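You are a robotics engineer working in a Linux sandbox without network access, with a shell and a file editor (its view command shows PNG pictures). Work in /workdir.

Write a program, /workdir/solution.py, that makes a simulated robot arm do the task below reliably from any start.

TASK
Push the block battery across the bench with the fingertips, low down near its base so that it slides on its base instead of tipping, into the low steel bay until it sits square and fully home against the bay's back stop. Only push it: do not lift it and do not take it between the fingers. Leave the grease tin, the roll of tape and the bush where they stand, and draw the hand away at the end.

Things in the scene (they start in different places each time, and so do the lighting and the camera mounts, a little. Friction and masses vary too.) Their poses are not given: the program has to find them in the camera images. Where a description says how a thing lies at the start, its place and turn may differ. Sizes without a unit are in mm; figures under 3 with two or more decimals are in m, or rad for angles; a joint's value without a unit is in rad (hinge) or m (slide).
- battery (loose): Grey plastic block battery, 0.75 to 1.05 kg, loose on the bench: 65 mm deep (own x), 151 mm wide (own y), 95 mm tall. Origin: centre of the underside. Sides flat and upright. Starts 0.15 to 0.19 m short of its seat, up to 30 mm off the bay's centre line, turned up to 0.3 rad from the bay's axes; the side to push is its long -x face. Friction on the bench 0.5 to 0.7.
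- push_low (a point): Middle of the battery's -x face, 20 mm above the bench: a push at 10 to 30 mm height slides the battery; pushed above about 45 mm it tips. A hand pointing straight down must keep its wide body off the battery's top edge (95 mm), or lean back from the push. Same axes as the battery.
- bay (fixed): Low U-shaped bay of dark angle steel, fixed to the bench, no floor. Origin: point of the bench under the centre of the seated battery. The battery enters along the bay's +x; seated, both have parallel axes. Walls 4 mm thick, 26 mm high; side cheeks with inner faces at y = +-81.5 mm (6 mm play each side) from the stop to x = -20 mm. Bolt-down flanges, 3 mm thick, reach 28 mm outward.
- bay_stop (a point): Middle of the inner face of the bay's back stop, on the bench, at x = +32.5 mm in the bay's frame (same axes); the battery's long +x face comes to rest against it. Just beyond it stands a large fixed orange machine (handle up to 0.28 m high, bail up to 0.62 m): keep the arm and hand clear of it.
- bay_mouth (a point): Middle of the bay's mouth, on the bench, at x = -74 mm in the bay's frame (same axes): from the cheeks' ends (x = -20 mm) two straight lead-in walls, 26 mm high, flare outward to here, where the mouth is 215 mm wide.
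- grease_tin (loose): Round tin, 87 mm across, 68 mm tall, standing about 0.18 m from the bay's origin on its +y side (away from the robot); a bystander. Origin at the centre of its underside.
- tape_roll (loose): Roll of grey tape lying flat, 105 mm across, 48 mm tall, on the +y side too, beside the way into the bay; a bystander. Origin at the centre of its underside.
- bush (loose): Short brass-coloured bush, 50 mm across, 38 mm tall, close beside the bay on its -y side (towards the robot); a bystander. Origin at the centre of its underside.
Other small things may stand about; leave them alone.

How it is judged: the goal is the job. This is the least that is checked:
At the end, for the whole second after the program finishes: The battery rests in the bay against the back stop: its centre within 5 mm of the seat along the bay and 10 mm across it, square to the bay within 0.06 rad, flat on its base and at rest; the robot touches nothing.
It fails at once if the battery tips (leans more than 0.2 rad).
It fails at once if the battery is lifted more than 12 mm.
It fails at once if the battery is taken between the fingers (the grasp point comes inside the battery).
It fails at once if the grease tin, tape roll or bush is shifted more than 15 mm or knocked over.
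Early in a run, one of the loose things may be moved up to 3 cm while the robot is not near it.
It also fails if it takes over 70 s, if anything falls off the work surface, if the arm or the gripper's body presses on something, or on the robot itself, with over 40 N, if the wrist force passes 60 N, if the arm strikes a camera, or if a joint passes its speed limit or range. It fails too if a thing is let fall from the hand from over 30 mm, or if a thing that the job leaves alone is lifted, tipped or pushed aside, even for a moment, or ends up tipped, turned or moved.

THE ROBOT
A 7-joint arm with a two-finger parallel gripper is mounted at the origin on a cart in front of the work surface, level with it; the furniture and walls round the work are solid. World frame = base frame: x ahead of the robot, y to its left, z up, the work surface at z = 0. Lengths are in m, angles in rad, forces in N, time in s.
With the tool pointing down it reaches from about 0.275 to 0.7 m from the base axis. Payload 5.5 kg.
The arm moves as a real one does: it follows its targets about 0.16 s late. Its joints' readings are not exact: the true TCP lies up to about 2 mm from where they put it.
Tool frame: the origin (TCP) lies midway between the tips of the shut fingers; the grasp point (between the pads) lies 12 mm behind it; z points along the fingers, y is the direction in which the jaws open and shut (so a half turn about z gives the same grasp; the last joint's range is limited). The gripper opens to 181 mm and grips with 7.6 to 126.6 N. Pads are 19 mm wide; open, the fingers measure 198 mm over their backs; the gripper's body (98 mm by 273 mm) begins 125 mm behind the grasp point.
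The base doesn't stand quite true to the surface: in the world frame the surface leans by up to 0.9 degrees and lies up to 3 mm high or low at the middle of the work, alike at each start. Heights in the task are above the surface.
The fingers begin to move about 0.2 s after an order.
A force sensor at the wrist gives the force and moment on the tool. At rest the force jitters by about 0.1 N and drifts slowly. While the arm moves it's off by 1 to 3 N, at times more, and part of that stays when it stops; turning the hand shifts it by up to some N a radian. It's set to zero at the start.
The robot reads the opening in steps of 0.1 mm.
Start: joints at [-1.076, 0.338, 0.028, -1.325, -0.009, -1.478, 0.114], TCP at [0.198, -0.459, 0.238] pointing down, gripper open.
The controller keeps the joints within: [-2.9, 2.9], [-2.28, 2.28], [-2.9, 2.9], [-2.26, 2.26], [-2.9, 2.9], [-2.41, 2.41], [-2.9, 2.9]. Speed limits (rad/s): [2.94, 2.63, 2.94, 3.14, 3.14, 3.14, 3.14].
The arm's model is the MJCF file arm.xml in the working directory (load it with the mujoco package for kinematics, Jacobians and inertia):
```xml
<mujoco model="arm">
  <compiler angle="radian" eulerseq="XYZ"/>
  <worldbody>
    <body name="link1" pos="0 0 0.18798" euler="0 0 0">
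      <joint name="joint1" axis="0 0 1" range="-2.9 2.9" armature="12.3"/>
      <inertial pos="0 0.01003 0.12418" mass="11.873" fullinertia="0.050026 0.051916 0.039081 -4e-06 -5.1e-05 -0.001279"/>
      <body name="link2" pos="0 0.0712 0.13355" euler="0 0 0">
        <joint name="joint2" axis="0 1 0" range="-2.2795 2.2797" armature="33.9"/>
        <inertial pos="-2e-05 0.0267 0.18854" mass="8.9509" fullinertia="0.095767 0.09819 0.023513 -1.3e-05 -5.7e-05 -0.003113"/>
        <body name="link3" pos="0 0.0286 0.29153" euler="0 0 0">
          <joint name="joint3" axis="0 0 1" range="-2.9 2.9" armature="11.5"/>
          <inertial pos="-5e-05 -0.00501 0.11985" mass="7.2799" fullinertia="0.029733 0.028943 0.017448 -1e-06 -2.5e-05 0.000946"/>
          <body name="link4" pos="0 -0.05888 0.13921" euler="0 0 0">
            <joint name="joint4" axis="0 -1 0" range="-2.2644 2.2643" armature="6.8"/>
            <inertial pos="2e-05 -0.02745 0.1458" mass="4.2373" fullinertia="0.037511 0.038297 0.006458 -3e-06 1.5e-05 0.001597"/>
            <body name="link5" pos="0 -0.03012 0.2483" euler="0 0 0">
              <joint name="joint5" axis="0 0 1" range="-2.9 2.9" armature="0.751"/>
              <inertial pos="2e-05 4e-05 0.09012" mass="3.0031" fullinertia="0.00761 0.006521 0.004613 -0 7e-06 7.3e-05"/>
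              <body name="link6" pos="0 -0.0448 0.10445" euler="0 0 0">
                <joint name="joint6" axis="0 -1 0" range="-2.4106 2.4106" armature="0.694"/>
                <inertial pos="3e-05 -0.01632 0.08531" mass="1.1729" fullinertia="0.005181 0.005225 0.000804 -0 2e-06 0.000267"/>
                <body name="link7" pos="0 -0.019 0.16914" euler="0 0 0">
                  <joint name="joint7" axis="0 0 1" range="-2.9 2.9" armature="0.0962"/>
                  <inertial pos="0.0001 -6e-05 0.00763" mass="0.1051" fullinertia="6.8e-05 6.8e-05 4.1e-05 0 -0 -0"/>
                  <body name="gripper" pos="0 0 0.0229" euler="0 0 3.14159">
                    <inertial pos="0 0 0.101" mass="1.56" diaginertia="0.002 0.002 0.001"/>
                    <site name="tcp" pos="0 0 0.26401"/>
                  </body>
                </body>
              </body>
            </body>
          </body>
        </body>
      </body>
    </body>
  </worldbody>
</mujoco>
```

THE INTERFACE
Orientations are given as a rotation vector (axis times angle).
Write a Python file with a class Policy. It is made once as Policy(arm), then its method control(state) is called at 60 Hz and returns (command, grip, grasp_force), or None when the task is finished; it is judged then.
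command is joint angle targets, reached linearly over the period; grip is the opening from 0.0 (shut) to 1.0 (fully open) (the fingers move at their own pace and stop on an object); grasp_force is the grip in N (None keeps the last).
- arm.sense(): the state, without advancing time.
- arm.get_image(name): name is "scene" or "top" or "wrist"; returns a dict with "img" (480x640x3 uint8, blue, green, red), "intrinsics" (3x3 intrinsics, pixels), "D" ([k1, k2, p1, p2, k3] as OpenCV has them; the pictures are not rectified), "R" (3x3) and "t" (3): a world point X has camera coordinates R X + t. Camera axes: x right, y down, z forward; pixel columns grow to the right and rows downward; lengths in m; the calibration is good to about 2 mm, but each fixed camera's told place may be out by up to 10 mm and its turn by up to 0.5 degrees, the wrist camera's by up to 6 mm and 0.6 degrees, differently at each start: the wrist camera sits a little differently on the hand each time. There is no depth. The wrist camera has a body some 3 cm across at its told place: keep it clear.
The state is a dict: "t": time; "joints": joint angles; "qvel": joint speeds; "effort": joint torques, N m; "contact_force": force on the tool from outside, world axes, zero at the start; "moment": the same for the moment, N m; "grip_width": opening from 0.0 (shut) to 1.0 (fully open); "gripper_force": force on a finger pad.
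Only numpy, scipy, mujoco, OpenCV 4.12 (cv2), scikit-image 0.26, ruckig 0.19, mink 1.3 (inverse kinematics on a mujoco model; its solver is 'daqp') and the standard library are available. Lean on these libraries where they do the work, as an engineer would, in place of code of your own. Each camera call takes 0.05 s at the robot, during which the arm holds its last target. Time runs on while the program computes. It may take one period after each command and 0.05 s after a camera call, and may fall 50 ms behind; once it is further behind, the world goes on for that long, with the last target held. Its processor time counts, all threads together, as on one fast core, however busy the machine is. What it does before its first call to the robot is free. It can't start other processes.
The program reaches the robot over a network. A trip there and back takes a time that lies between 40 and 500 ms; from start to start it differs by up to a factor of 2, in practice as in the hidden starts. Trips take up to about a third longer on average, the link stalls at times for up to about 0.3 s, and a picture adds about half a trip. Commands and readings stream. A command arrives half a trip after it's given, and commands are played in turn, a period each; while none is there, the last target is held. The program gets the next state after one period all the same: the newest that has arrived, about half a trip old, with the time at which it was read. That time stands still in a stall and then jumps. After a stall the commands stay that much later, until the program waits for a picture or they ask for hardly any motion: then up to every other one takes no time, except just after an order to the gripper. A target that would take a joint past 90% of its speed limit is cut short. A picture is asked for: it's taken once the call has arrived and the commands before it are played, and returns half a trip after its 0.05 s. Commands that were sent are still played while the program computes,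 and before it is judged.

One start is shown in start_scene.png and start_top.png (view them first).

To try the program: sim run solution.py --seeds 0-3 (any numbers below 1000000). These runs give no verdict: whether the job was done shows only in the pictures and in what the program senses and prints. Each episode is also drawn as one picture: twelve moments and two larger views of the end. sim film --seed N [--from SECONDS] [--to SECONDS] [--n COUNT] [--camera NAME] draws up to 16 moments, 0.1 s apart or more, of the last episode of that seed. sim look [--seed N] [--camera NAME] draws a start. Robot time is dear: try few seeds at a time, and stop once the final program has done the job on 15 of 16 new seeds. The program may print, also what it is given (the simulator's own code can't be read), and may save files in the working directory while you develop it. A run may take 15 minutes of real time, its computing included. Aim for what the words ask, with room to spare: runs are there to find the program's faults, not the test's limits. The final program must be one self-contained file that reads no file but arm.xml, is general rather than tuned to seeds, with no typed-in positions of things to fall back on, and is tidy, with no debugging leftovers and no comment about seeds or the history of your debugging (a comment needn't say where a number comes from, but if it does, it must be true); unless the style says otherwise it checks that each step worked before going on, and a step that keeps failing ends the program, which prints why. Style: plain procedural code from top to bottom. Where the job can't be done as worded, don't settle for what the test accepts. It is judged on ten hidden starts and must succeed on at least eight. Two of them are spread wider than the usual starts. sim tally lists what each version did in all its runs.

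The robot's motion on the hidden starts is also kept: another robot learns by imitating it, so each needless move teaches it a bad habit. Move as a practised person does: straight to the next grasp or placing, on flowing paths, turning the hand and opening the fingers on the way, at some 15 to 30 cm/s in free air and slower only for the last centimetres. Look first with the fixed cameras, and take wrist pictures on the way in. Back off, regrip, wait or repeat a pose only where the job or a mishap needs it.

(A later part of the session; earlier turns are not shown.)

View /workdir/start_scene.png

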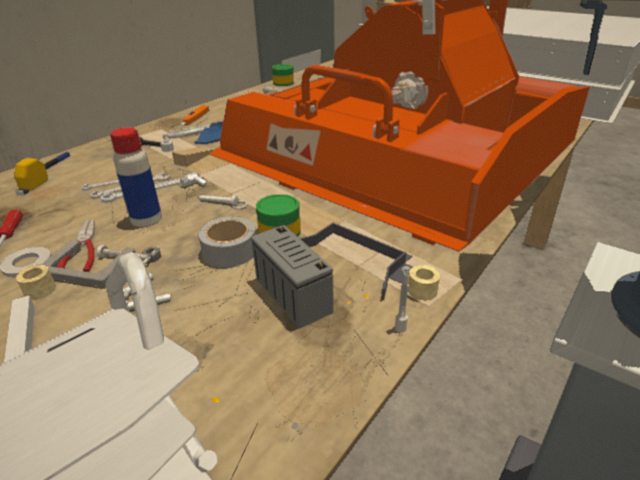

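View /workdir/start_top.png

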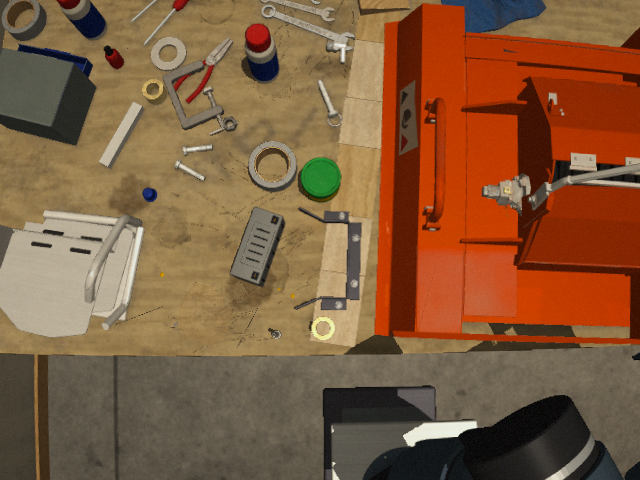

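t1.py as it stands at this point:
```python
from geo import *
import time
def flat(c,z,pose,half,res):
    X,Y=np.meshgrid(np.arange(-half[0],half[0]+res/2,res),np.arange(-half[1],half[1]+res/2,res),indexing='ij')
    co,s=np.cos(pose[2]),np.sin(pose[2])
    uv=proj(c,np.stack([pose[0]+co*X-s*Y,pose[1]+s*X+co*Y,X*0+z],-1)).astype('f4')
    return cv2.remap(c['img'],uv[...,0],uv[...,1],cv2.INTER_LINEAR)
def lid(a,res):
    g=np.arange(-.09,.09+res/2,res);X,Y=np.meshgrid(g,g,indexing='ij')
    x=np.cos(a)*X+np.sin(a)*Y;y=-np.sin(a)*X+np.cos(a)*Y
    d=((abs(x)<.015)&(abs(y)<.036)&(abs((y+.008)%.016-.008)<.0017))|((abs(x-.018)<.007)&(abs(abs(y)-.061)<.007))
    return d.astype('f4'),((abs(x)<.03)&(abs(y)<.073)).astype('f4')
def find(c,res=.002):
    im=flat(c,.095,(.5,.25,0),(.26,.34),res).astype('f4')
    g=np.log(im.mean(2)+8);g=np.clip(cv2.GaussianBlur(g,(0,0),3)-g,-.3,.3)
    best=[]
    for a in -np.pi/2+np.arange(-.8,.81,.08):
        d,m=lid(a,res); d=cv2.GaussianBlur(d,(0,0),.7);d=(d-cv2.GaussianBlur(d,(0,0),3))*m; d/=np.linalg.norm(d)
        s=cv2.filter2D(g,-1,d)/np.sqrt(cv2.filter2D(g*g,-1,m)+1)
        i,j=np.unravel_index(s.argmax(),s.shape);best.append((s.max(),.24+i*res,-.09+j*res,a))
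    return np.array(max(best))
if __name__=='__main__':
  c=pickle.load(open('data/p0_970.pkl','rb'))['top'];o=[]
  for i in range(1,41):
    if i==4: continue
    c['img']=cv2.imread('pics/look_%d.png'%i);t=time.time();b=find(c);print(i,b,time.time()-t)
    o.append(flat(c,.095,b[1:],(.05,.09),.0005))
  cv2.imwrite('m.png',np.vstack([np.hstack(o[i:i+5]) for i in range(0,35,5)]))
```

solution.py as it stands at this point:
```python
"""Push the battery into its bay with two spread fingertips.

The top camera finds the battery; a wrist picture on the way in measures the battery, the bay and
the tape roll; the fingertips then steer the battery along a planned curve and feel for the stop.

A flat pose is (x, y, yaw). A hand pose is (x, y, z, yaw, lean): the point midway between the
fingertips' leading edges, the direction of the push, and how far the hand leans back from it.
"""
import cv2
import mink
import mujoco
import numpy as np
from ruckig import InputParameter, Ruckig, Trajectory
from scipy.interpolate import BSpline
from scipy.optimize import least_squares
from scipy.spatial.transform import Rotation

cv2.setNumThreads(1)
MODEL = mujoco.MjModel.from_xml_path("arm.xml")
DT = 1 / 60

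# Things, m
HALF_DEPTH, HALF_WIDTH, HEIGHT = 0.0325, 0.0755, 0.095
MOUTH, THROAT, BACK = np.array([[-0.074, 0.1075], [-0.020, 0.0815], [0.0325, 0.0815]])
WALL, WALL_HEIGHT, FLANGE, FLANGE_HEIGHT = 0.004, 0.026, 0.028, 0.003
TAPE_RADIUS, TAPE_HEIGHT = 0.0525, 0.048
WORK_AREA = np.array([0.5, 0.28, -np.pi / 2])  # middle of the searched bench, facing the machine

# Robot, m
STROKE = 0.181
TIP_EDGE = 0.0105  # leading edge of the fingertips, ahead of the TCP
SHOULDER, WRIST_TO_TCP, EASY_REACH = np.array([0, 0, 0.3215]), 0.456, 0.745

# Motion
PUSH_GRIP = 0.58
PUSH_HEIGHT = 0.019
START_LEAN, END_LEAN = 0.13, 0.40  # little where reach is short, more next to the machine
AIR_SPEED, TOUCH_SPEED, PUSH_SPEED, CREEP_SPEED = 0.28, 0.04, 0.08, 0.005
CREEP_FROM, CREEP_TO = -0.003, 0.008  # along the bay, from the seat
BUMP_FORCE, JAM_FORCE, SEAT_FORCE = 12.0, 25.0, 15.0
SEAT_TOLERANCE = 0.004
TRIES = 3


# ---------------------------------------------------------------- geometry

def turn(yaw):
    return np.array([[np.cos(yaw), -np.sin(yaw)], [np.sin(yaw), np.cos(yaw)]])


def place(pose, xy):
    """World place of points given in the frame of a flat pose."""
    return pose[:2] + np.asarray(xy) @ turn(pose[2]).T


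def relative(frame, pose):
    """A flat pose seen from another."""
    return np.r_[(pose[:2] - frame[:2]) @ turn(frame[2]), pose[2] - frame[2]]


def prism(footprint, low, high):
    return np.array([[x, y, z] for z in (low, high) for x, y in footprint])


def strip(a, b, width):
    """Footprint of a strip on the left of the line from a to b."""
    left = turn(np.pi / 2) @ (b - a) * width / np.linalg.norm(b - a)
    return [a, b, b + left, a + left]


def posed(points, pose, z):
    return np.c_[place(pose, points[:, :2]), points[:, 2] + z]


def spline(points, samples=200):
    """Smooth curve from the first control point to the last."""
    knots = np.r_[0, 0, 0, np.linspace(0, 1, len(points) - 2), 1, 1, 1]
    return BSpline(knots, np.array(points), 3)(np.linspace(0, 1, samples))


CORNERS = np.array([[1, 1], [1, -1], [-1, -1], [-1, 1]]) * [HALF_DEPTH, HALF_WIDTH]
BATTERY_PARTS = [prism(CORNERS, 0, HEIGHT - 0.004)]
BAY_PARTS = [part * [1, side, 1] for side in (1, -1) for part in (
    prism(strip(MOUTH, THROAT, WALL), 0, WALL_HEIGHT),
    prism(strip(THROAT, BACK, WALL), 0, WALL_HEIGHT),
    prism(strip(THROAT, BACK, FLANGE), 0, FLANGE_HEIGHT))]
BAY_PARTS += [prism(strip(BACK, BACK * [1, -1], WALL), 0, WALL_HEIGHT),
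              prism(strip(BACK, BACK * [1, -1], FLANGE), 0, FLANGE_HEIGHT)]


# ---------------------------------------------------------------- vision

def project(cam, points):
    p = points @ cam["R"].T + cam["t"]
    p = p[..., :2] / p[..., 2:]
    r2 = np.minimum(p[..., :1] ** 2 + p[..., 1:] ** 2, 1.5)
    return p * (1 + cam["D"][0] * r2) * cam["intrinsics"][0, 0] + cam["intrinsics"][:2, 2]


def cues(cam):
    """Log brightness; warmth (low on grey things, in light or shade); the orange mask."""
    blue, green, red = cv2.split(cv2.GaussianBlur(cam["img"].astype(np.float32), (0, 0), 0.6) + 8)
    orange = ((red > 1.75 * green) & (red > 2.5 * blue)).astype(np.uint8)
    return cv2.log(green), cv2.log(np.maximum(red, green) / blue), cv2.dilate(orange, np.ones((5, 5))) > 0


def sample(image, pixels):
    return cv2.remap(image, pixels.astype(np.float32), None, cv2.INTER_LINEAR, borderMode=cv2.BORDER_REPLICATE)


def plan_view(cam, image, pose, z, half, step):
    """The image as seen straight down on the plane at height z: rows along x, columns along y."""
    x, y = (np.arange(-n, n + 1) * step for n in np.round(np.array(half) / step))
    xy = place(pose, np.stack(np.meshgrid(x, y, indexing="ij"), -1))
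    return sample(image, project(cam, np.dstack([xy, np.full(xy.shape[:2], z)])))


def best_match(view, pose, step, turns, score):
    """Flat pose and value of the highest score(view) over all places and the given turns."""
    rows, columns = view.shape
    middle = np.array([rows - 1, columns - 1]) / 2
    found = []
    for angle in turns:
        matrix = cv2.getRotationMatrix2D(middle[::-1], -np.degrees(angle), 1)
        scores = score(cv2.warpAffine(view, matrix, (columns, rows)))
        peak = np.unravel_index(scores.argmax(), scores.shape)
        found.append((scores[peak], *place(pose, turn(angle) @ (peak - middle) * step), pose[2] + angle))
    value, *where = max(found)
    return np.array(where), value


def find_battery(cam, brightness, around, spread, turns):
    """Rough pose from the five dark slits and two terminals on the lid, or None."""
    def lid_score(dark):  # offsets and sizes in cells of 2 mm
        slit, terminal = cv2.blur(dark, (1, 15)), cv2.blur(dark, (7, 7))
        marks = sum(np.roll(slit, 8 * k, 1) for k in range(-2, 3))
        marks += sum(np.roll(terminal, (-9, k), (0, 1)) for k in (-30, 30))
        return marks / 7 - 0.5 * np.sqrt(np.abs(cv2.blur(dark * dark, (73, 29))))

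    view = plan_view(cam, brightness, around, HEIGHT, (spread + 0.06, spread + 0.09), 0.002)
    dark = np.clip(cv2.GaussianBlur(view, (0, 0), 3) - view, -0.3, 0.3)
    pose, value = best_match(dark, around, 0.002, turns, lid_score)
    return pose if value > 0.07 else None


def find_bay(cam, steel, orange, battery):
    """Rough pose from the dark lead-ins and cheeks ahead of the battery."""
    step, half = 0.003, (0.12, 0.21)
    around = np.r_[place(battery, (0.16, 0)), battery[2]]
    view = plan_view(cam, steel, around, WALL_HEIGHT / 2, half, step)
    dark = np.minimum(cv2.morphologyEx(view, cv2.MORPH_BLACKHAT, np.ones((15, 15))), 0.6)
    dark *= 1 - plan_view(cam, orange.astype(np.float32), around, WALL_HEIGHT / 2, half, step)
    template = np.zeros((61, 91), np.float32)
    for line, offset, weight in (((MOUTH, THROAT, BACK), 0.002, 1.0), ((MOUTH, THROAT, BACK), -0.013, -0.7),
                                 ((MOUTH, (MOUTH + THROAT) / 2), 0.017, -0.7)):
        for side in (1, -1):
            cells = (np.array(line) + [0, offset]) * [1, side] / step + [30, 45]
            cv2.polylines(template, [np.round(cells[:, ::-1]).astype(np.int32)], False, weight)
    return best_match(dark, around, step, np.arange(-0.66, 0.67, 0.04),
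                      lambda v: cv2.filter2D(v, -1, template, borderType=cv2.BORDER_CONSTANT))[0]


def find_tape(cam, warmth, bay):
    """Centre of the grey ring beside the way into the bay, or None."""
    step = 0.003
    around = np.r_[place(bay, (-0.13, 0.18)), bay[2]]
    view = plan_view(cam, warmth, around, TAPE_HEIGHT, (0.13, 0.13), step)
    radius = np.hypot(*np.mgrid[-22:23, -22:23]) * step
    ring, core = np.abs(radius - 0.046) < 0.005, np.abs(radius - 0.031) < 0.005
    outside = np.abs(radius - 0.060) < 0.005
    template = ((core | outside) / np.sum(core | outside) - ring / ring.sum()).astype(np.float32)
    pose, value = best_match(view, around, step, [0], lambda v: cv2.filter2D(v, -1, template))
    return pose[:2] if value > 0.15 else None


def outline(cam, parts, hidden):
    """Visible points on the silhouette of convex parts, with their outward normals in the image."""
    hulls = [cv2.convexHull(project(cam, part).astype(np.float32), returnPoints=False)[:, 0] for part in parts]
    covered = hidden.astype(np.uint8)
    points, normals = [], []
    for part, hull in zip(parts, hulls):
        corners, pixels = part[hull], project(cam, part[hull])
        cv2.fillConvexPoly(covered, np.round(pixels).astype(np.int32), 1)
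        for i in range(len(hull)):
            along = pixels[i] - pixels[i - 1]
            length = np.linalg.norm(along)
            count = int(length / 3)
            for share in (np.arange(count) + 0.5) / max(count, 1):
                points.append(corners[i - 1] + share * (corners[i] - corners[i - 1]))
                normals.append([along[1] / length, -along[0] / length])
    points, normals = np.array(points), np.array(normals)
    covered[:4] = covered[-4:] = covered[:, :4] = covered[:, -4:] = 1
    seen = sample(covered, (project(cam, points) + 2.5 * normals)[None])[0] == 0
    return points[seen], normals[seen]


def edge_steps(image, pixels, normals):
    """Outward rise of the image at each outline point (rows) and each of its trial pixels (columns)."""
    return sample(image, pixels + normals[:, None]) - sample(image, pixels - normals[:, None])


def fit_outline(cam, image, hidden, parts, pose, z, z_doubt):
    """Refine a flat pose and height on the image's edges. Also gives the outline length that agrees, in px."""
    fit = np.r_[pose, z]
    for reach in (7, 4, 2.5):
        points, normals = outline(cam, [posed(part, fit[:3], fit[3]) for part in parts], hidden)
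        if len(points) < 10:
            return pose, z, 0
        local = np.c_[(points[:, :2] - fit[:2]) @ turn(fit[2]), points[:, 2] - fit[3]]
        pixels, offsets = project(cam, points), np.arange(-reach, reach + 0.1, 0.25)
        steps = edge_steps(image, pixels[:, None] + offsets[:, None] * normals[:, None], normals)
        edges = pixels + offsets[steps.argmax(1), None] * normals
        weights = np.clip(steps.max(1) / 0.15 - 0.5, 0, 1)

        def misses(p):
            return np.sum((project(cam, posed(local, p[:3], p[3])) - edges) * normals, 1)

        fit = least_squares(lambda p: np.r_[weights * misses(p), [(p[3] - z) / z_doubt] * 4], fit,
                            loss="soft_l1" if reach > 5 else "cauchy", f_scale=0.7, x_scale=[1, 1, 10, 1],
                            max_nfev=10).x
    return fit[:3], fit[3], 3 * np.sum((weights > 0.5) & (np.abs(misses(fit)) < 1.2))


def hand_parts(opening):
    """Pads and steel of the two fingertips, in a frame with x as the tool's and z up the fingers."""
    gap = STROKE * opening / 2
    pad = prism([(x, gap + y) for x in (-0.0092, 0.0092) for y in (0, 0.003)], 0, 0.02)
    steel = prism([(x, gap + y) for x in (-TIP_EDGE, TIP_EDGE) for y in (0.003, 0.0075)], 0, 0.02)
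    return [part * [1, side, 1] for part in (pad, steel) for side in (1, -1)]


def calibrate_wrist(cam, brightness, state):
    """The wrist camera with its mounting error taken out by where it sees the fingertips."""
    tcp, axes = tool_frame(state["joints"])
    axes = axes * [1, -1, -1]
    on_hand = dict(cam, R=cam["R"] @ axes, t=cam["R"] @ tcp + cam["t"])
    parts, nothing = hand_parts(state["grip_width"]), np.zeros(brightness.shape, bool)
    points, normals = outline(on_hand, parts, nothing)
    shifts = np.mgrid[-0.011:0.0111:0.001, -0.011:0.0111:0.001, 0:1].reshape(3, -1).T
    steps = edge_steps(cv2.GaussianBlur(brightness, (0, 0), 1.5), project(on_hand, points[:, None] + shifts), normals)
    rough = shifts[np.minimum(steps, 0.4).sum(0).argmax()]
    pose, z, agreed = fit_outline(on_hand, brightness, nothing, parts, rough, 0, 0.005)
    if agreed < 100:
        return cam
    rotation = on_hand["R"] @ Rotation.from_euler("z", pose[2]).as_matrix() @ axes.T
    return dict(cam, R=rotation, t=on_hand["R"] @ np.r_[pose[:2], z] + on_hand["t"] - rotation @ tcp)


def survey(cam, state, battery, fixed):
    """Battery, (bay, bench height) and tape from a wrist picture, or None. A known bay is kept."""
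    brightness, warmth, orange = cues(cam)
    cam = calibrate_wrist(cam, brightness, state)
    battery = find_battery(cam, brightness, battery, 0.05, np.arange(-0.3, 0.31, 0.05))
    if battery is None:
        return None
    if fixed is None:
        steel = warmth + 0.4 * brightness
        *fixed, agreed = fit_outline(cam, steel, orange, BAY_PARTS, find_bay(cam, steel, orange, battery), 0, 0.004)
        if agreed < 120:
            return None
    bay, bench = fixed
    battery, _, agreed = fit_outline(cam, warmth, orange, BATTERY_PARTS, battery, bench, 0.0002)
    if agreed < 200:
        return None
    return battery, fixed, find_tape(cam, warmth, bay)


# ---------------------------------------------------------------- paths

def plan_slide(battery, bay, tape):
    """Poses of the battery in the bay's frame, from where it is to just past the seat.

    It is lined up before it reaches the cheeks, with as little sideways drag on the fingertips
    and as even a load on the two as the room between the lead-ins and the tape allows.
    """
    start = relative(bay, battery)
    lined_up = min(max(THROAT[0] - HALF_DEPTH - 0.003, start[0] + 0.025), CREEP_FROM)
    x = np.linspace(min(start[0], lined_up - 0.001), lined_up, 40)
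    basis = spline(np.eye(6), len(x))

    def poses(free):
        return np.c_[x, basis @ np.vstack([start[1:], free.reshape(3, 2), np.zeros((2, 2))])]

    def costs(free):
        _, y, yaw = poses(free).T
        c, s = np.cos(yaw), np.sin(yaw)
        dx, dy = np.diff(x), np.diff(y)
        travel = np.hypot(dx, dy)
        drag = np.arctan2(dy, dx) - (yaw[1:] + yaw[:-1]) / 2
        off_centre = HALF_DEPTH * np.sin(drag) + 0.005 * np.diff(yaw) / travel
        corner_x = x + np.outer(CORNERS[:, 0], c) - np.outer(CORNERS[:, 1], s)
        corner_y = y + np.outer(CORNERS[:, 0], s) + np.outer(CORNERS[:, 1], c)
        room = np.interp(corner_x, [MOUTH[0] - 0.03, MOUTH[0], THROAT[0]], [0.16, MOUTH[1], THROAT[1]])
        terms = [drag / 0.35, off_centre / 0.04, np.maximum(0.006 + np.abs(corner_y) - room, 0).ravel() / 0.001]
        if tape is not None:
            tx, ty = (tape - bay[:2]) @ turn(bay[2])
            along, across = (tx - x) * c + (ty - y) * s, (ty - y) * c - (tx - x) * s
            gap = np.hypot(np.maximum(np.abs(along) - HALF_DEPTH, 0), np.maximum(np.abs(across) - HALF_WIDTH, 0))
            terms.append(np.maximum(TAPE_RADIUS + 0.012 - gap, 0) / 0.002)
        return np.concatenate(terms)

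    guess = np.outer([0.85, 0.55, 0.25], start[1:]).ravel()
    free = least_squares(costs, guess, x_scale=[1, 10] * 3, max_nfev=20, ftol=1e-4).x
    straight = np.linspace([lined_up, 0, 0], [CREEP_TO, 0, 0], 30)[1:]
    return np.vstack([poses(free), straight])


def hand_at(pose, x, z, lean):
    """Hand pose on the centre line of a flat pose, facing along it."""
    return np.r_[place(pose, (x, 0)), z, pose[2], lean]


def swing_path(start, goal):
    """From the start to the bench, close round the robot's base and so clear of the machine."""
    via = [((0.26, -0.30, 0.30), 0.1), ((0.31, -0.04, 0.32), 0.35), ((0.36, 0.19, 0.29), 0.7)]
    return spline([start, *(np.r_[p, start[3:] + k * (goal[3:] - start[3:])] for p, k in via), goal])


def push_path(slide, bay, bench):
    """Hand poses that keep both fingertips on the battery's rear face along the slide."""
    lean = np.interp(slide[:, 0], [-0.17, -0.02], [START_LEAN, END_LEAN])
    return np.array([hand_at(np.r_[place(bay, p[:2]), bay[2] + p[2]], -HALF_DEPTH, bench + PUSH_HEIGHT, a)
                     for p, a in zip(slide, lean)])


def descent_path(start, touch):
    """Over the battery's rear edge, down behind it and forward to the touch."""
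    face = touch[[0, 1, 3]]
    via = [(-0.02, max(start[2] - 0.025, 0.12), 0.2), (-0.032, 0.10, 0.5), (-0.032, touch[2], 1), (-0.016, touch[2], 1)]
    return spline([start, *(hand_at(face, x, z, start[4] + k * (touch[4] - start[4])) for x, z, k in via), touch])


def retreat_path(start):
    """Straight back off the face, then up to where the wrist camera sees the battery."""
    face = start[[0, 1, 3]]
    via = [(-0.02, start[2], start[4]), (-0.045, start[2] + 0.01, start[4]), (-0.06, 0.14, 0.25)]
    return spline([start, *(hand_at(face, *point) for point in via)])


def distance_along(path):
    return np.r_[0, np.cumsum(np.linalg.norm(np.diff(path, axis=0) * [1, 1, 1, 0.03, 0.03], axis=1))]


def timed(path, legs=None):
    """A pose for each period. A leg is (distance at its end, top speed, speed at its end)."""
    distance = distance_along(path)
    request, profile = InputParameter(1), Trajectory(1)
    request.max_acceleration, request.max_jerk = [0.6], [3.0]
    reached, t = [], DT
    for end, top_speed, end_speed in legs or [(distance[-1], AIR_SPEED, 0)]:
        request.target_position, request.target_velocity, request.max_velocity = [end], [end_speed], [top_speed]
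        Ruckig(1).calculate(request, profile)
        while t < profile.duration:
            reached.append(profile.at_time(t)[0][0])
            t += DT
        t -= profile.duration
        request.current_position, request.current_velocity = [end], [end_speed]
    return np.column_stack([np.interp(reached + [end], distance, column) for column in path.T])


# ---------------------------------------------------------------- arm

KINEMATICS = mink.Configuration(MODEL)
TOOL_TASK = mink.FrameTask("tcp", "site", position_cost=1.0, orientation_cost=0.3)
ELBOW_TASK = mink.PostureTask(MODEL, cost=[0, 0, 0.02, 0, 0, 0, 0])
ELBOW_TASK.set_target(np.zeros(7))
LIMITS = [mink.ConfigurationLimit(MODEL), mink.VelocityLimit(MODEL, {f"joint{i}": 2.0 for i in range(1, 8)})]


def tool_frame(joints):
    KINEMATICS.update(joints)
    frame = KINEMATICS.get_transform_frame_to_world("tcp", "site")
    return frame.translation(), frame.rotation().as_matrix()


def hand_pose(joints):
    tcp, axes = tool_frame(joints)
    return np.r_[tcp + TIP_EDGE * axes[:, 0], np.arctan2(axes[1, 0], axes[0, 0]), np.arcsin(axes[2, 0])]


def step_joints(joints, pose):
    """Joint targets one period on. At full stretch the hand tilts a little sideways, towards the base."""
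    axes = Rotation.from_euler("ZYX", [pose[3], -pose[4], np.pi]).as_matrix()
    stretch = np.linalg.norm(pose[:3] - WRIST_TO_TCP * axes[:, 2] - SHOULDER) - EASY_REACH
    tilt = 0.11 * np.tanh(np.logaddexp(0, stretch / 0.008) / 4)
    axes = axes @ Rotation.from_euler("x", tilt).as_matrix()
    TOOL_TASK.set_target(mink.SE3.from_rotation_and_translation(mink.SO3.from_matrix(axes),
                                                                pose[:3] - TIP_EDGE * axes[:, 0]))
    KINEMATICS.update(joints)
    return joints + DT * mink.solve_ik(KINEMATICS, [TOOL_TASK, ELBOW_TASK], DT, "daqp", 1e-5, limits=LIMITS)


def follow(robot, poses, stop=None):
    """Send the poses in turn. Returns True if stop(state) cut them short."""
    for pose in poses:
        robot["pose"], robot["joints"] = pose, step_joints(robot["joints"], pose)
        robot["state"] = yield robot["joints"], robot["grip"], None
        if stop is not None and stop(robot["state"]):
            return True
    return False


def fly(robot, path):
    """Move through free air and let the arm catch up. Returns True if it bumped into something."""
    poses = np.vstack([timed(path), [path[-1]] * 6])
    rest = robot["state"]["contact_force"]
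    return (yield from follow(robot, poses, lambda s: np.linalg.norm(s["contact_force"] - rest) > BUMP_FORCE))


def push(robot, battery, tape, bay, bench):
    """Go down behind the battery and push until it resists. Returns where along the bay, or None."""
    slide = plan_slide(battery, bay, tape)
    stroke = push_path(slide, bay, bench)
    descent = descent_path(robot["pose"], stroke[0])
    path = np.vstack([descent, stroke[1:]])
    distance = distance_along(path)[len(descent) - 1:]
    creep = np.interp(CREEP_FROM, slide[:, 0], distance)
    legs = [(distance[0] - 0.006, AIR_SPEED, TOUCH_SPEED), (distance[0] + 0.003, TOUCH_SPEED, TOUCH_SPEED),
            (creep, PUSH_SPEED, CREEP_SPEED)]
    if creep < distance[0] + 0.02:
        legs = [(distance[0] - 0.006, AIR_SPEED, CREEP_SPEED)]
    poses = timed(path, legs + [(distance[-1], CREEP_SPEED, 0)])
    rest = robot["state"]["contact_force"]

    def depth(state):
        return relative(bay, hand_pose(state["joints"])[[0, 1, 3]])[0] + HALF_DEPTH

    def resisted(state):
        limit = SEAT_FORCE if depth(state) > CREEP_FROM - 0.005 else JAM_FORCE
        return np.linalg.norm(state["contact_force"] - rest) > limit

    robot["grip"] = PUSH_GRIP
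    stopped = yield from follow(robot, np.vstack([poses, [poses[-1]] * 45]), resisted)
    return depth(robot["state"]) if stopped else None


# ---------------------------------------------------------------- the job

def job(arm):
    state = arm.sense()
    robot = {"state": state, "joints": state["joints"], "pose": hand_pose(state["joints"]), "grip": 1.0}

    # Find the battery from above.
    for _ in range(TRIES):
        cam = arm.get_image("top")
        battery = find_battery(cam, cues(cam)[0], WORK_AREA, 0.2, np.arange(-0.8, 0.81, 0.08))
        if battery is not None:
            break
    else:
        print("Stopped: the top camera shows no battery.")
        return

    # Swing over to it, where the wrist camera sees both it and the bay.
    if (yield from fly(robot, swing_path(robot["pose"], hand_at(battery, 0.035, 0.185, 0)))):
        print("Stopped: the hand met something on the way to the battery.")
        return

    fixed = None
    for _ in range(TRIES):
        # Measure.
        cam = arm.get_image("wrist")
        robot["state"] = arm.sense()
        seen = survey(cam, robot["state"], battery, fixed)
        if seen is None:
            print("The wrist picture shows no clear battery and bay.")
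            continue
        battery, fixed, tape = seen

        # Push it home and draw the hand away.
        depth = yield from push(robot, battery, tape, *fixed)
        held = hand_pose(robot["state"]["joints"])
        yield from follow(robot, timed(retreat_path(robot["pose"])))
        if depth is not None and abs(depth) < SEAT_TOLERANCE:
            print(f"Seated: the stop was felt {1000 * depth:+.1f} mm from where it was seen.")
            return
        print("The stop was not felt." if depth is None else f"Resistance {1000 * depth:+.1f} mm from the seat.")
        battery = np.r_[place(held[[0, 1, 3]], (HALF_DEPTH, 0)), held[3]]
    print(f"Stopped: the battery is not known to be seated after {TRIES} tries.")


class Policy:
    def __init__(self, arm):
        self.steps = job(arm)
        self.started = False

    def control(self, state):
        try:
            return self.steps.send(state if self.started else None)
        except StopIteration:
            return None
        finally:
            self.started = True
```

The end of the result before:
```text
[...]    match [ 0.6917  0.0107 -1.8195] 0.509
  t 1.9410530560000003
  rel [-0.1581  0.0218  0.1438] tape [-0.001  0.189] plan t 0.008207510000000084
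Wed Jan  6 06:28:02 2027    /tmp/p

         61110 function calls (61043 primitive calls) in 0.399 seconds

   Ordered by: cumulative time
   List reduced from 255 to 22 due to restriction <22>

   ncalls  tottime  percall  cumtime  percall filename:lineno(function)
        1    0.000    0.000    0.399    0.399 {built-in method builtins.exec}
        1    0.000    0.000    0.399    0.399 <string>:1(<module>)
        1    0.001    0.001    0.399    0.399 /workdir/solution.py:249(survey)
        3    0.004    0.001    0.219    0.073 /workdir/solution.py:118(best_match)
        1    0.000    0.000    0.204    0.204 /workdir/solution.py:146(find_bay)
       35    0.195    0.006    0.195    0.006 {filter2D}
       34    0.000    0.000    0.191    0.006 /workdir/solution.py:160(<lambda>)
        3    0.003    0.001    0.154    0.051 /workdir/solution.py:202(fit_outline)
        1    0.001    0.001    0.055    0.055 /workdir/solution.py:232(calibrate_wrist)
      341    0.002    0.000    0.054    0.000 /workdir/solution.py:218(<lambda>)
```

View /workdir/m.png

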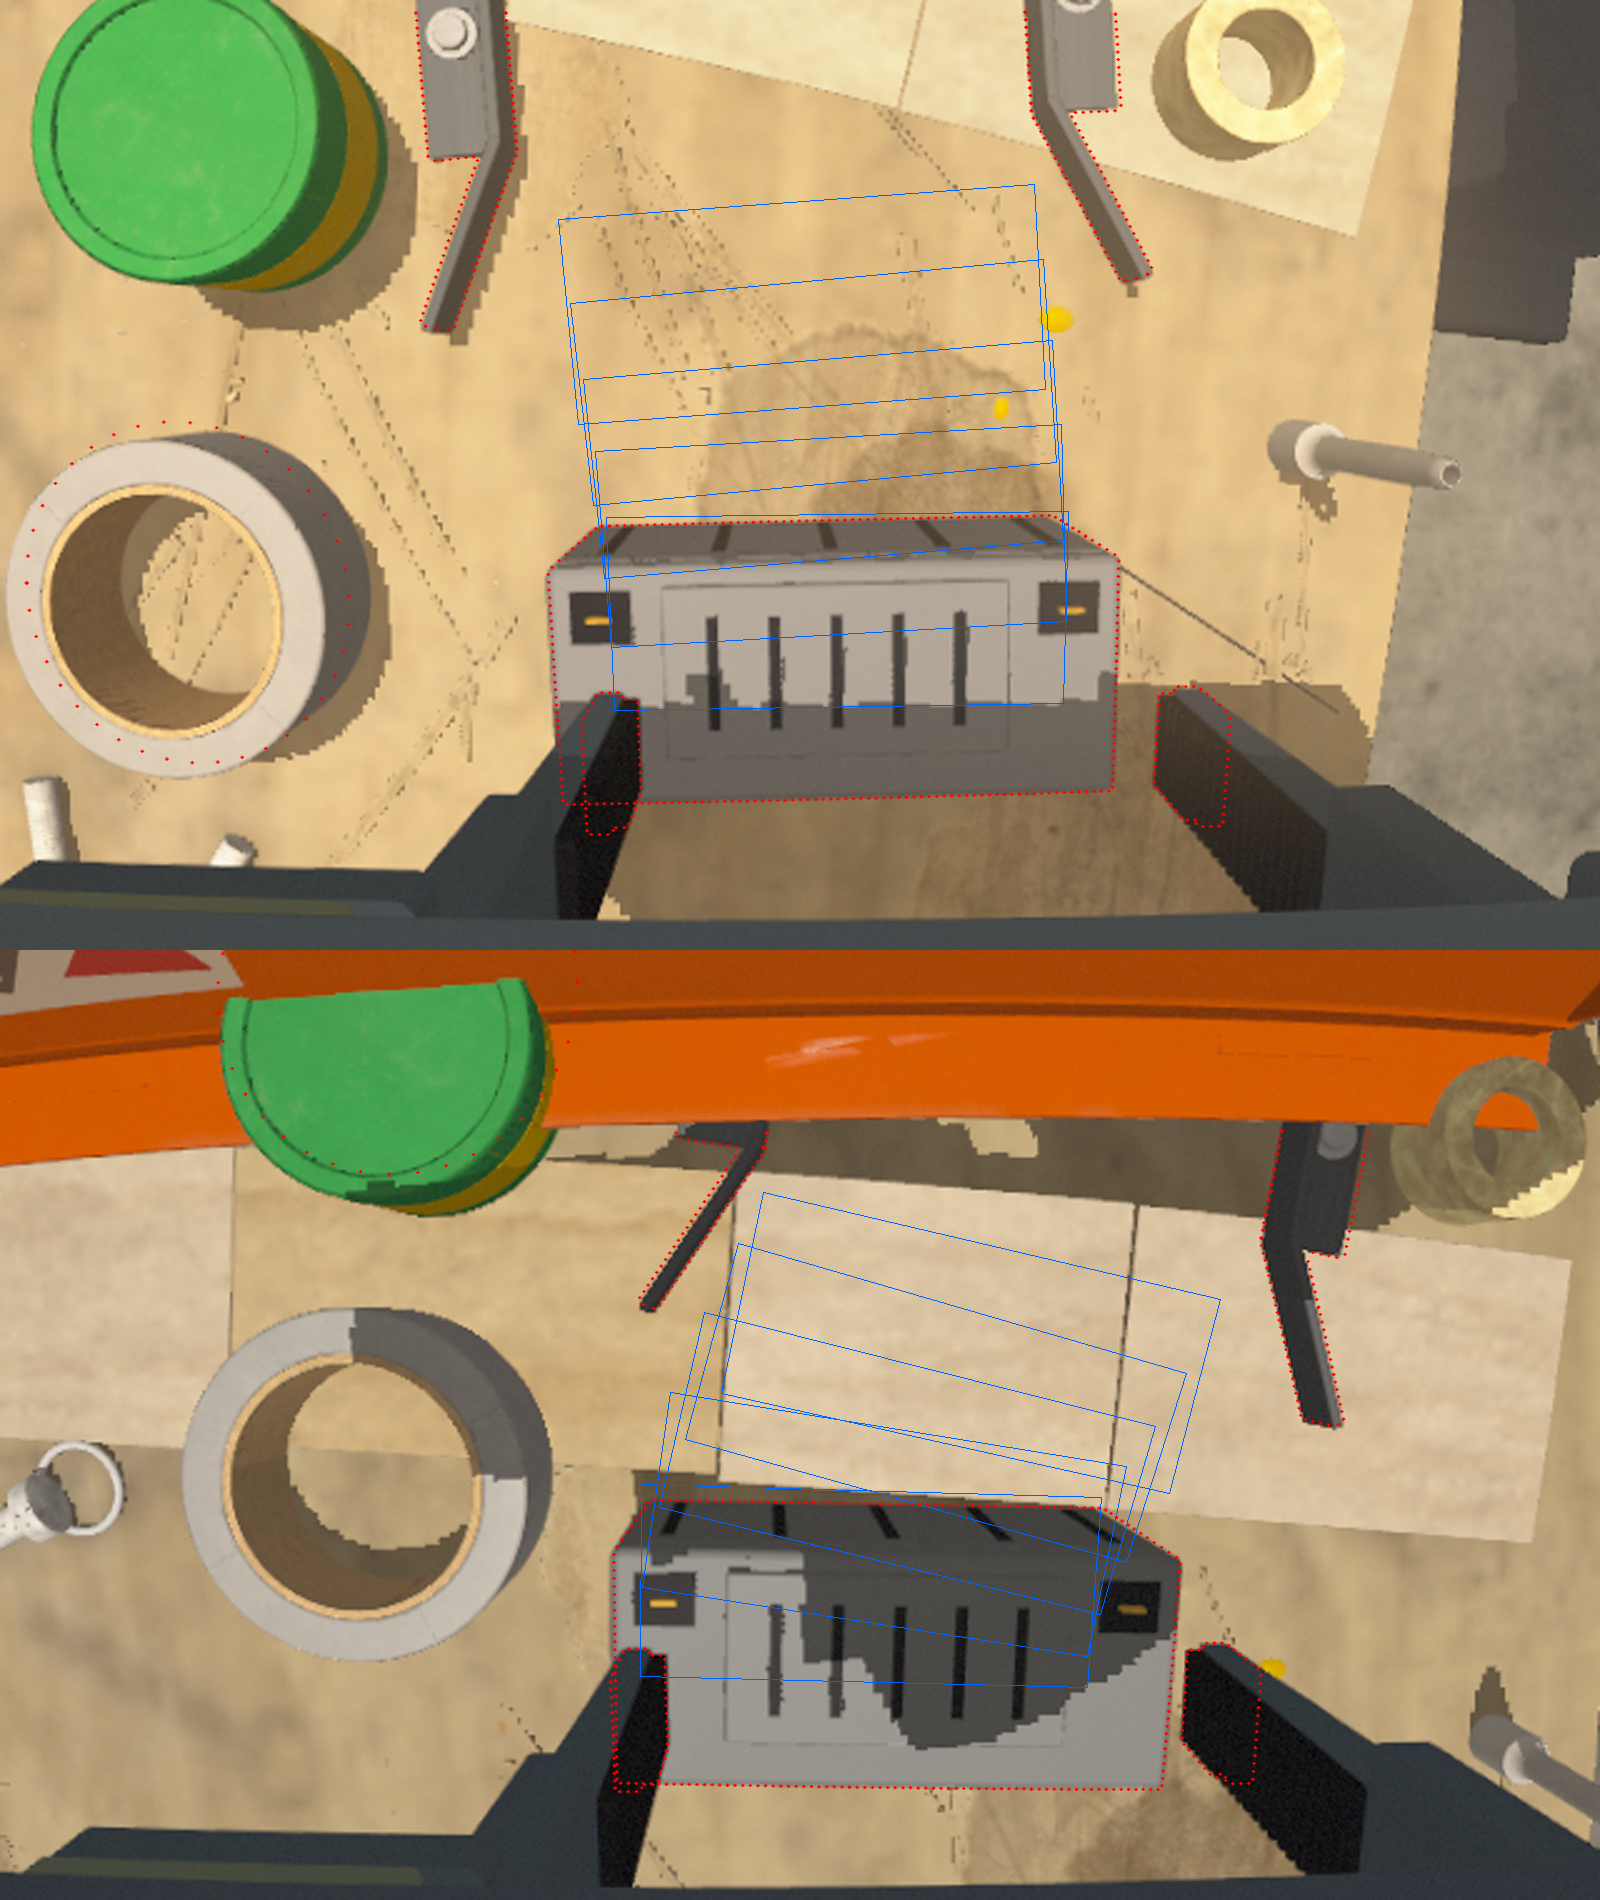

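```bash
cd /workdir; python - <<'E'
s=open('solution.py').read()
s=s.replace("[(p[3] - z) / z_doubt] * 4]","np.full(100, 0.2 * (p[3] - z) / z_doubt)]")
s=s.replace('''def find_battery(''','''def correlate(view, template):
    rows, columns = np.array(template.shape) // 2
    scores = cv2.matchTemplate(view, template.astype(np.float32), cv2.TM_CCORR)
    return np.pad(scores, ((rows, rows), (columns, columns)))


def find_battery(''')
s=s.replace('''    step, half = 0.003, (0.12, 0.21)
    around = np.r_[place(battery, (0.16, 0)), battery[2]]''','''    step, half = 0.003, (0.16, 0.24)
    around = np.r_[place(battery, (0.17, 0)), battery[2]]''')
s=s.replace("np.zeros((61, 91), np.float32)","np.zeros((53, 87), np.float32)").replace("[30, 45]","[26, 43]")
s=s.replace('''np.arange(-0.66, 0.67, 0.04),
                      lambda v: cv2.filter2D(v, -1, template, borderType=cv2.BORDER_CONSTANT))[0]''','''np.arange(-0.6, 0.61, 0.05), lambda v: correlate(v, template))[0]''')
a=s.index("def find_tape");b=s.index("def outline")
s=s[:a]+'''def find_tape(cam, warmth, battery, bay):
    """Centre of the ring, as grey as the battery's lid, beside the way into the bay, or None."""
    step = 0.003
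    around = np.r_[place(bay, (-0.13, 0.18)), bay[2]]
    lid = np.median(plan_view(cam, warmth, battery, HEIGHT, (0.02, 0.05), step))
    view = plan_view(cam, warmth, around, TAPE_HEIGHT, (0.14, 0.14), step)
    grey = np.clip((lid + 0.3 - view) / 0.15, 0, 1)
    radius = np.hypot(*np.mgrid[-21:22, -21:22]) * step
    ring, core, rim = (np.abs(radius - r) < w for r, w in ((0.046, 0.006), (0.034, 0.005), (0.058, 0.005)))
    template = ring / ring.sum() - 0.7 * core / core.sum() - 0.3 * rim / rim.sum()
    pose, value = best_match(grey, around, step, [0], lambda v: correlate(v, template))
    return pose[:2] if value > 0.3 else None


'''+s[b:]
s=s.replace("find_tape(cam, warmth, bay)","find_tape(cam, warmth, battery, bay)")
open('solution.py','w').write(s)
E
export OMP_NUM_THREADS=1 OPENBLAS_NUM_THREADS=1; python vis.py; cat > t4.py <<'E'
from solution import *
import pickle,time
np.set_printoptions(precision=3,suppress=True,linewidth=170)
c=pickle.load(open('data/p0_970.pkl','rb'))['top'];o=[]
for i in list(range(1,4))+list(range(5,41))+[0]:
    c['img']=cv2.imread('pics/look_%d.png'%i) if i else pickle.load(open('data/p1_968.pkl','rb'))['top']['img']
    br,w,org=cues(c);b=find_battery(c,br,WORK_AREA,.2,np.arange(-.8,.81,.08));t=time.time()
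    bay=find_bay(c,w+.4*br,org,b);t=time.time()-t;tp=find_tape(c,w,b,bay)
    print(i-1 if i>4 else i,bay,relative(bay,b),None if tp is None else (tp-bay[:2])@turn(bay[2]),round(t,3))
    im=c['img'].copy()
    for p in BAY_PARTS[:2]+BAY_PARTS[3:5]: cv2.polylines(im,[project(c,posed(p[4:],bay,0)).round().astype('i4')],True,(255,0,0))
    if tp is not None: cv2.circle(im,tuple(project(c,np.r_[tp,.048]).round().astype(int)),3,(0,0,255),-1)
    o.append(im[110:350,180:420])
cv2.imwrite('m2.png',np.vstack([np.hstack(o[i:i+8]) for i in range(0,40,8)]))
E
python t4.py
```

View /workdir/m2.png

```text
data/l_488_351.pkl
   fit [-0.0025  0.004   0.0104] 0.0042 165 / 291 moved [ 0.0005 -0.      0.0104]
   match [ 0.4992  0.3401 -1.4908] 0.17
   match [ 0.528   0.1696 -1.4408] 38.273
   fit [ 0.5292  0.1707 -1.4299] -0.0046 522 / 633 moved [0.0011 0.0011 0.0109]
   fit [ 0.4992  0.3433 -1.4755] -0.0047 285 / 648 moved [-0.      0.0031  0.0153]
   match [ 0.698   0.3472 -1.4299] 0.833
  t 0.39660975100000007
  rel [-0.175  -0.0055 -0.0456] tape [-0.151  0.192] plan t 0.007614551999999941
data/l_569_200.pkl
   fit [-0.0049 -0.0018  0.0104] 0.0054 177 / 297 moved [0.0011 0.0012 0.0104]
   match [ 0.5677  0.1983 -1.6508] 0.163
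   match [ 0.5122  0.0603 -1.8008] 25.08
   fit [ 0.5084  0.0562 -1.8179] -0.0062 315 / 504 moved [-0.0038 -0.004  -0.0171]
   fit [ 0.5693  0.2018 -1.6732] -0.0062 294 / 648 moved [ 0.0016  0.0035 -0.0224]
   match [ 0.7191  0.1433 -1.8179] 0.899
  t 0.29845846
  rel [-0.1561  0.0235  0.1448] tape [-0.136  0.183] plan t 0.00959452999999999
1 [ 0.517  0.183 -1.441] [-0.173 -0.007 -0.05 ] [-0.151  0.195] 0.104
2 [ 0.518  0.131 -1.801] [-0.156  0.012 -0.25 ] [-0.145  0.186] 0.109
3 [ 0.489  0.135 -1.611] [-0.179 -0.008 -0.2  ] [-0.148  0.186] 0.111
4 [ 0.507  0.17  -1.771] [-0.161 -0.005 -0.2  ] [-0.142  0.195] 0.094
5 [ 0.47   0.095 -1.721] [-0.18  -0.006 -0.25 ] [-0.145  0.192] 0.116
6 [ 0.498  0.169 -1.711] [-0.142  0.008 -0.1  ] [-0.154  0.192] 0.107
7 [ 0.521  0.195 -1.721] [-0.171  0.026  0.15 ] [-0.148  0.195] 0.125
8 [ 0.504  0.182 -1.471] [-0.145 -0.004 -0.1  ] [-0.145  0.183] 0.139
9 [ 0.495  0.165 -1.551] [-0.153  0.025  0.3  ] [-0.157  0.189] 0.115
10 [ 0.495  0.12  -1.771] [-0.155 -0.022  0.2  ] [-0.139  0.186] 0.116
11 [ 0.458  0.153 -1.851] [-0.179  0.025 -0.2  ] [-0.142  0.183] 0.108
12 [ 0.453  0.129 -1.801] [-0.165 -0.018 -0.25 ] [-0.148  0.18 ] 0.108
13 [ 0.498  0.069 -1.721] [-0.183  0.024 -0.25 ] [-0.157  0.189] 0.105
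14 [ 0.518  0.135 -1.481] [-0.159  0.002  0.15 ] [-0.145  0.189] 0.105
15 [ 0.476  0.092 -1.841] [-0.164 -0.025 -0.05 ] [-0.148  0.192] 0.118
16 [ 0.522  0.129 -1.691] [-0.158 -0.028  0.2  ] [-0.148  0.189] 0.12
17 [ 0.552  0.126 -1.671] [-0.178 -0.008  0.1  ] [-0.157  0.198] 0.108
18 [ 0.512  0.175 -1.831] [-0.142  0.001  0.1  ] [-0.133  0.189] 0.117
19 [ 0.493  0.179 -1.831] [-0.166  0.01   0.1  ] [-0.148  0.183] 0.112
20 [ 0.495  0.089 -1.581] [-0.162 -0.024  0.25 ] [-0.142  0.183] 0.107
21 [ 0.51   0.154 -1.851] [-0.155  0.028 -0.2  ] [-0.13  0.18] 0.101
22 [ 0.512  0.138 -1.211] [-0.086 -0.008 -0.2  ] None 0.11
23 [ 0.517  0.125 -1.821] [-0.153  0.019 -0.15 ] [-0.151  0.186] 0.105
24 [ 0.482  0.135 -1.641] [-0.162  0.003 -0.25 ] [-0.133  0.183] 0.108
25 [ 0.517  0.164 -1.721] [-0.177 -0.019  0.15 ] [-0.145  0.189] 0.112
26 [ 0.515  0.099 -1.531] [-0.149  0.004 -0.2  ] [-0.127  0.186] 0.131
27 [ 0.512  0.122 -1.741] [-0.141  0.016 -0.15 ] [-0.133  0.192] 0.129
28 [ 0.456  0.223 -1.821] [-0.183 -0.009  0.25 ] [-0.139  0.183] 0.119
29 [ 0.458  0.214 -1.761] [-0.176 -0.031 -0.05 ] [-0.136  0.189] 0.122
30 [ 0.526  0.105 -1.591] [-0.147  0.023 -0.3  ] [-0.127  0.186] 0.121
31 [ 0.517  0.18  -1.661] [-0.153 -0.026 -0.15 ] [-0.136  0.183] 0.121
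32 [ 0.484  0.071 -1.721] [-0.15   0.026  0.15 ] [-0.139  0.192] 0.123
33 [ 0.445  0.086 -1.731] [-0.158 -0.009 -0.   ] [-0.148  0.183] 0.123
34 [ 0.509  0.213 -1.551] [-0.162  0.016  0.3  ] [-0.136  0.183] 0.123
35 [ 0.455  0.125 -1.471] [-0.177 -0.032  0.3  ] [-0.133  0.186] 0.127
36 [ 0.522  0.092 -1.691] [-0.155  0.002  0.2  ] [-0.142  0.192] 0.127
37 [ 0.442  0.128 -1.561] [-0.168 -0.003 -0.25 ] [-0.145  0.183] 0.112
38 [ 0.51   0.067 -1.571] [-0.149 -0.024 -0.   ] [-0.139  0.192] 0.11
39 [ 0.474  0.089 -1.691] [-0.161  0.019 -0.2  ] [-0.148  0.186] 0.118
0 [ 0.466  0.051 -1.881] [-0.15   0.023  0.15 ] [-0.142  0.18 ] 0.111
```

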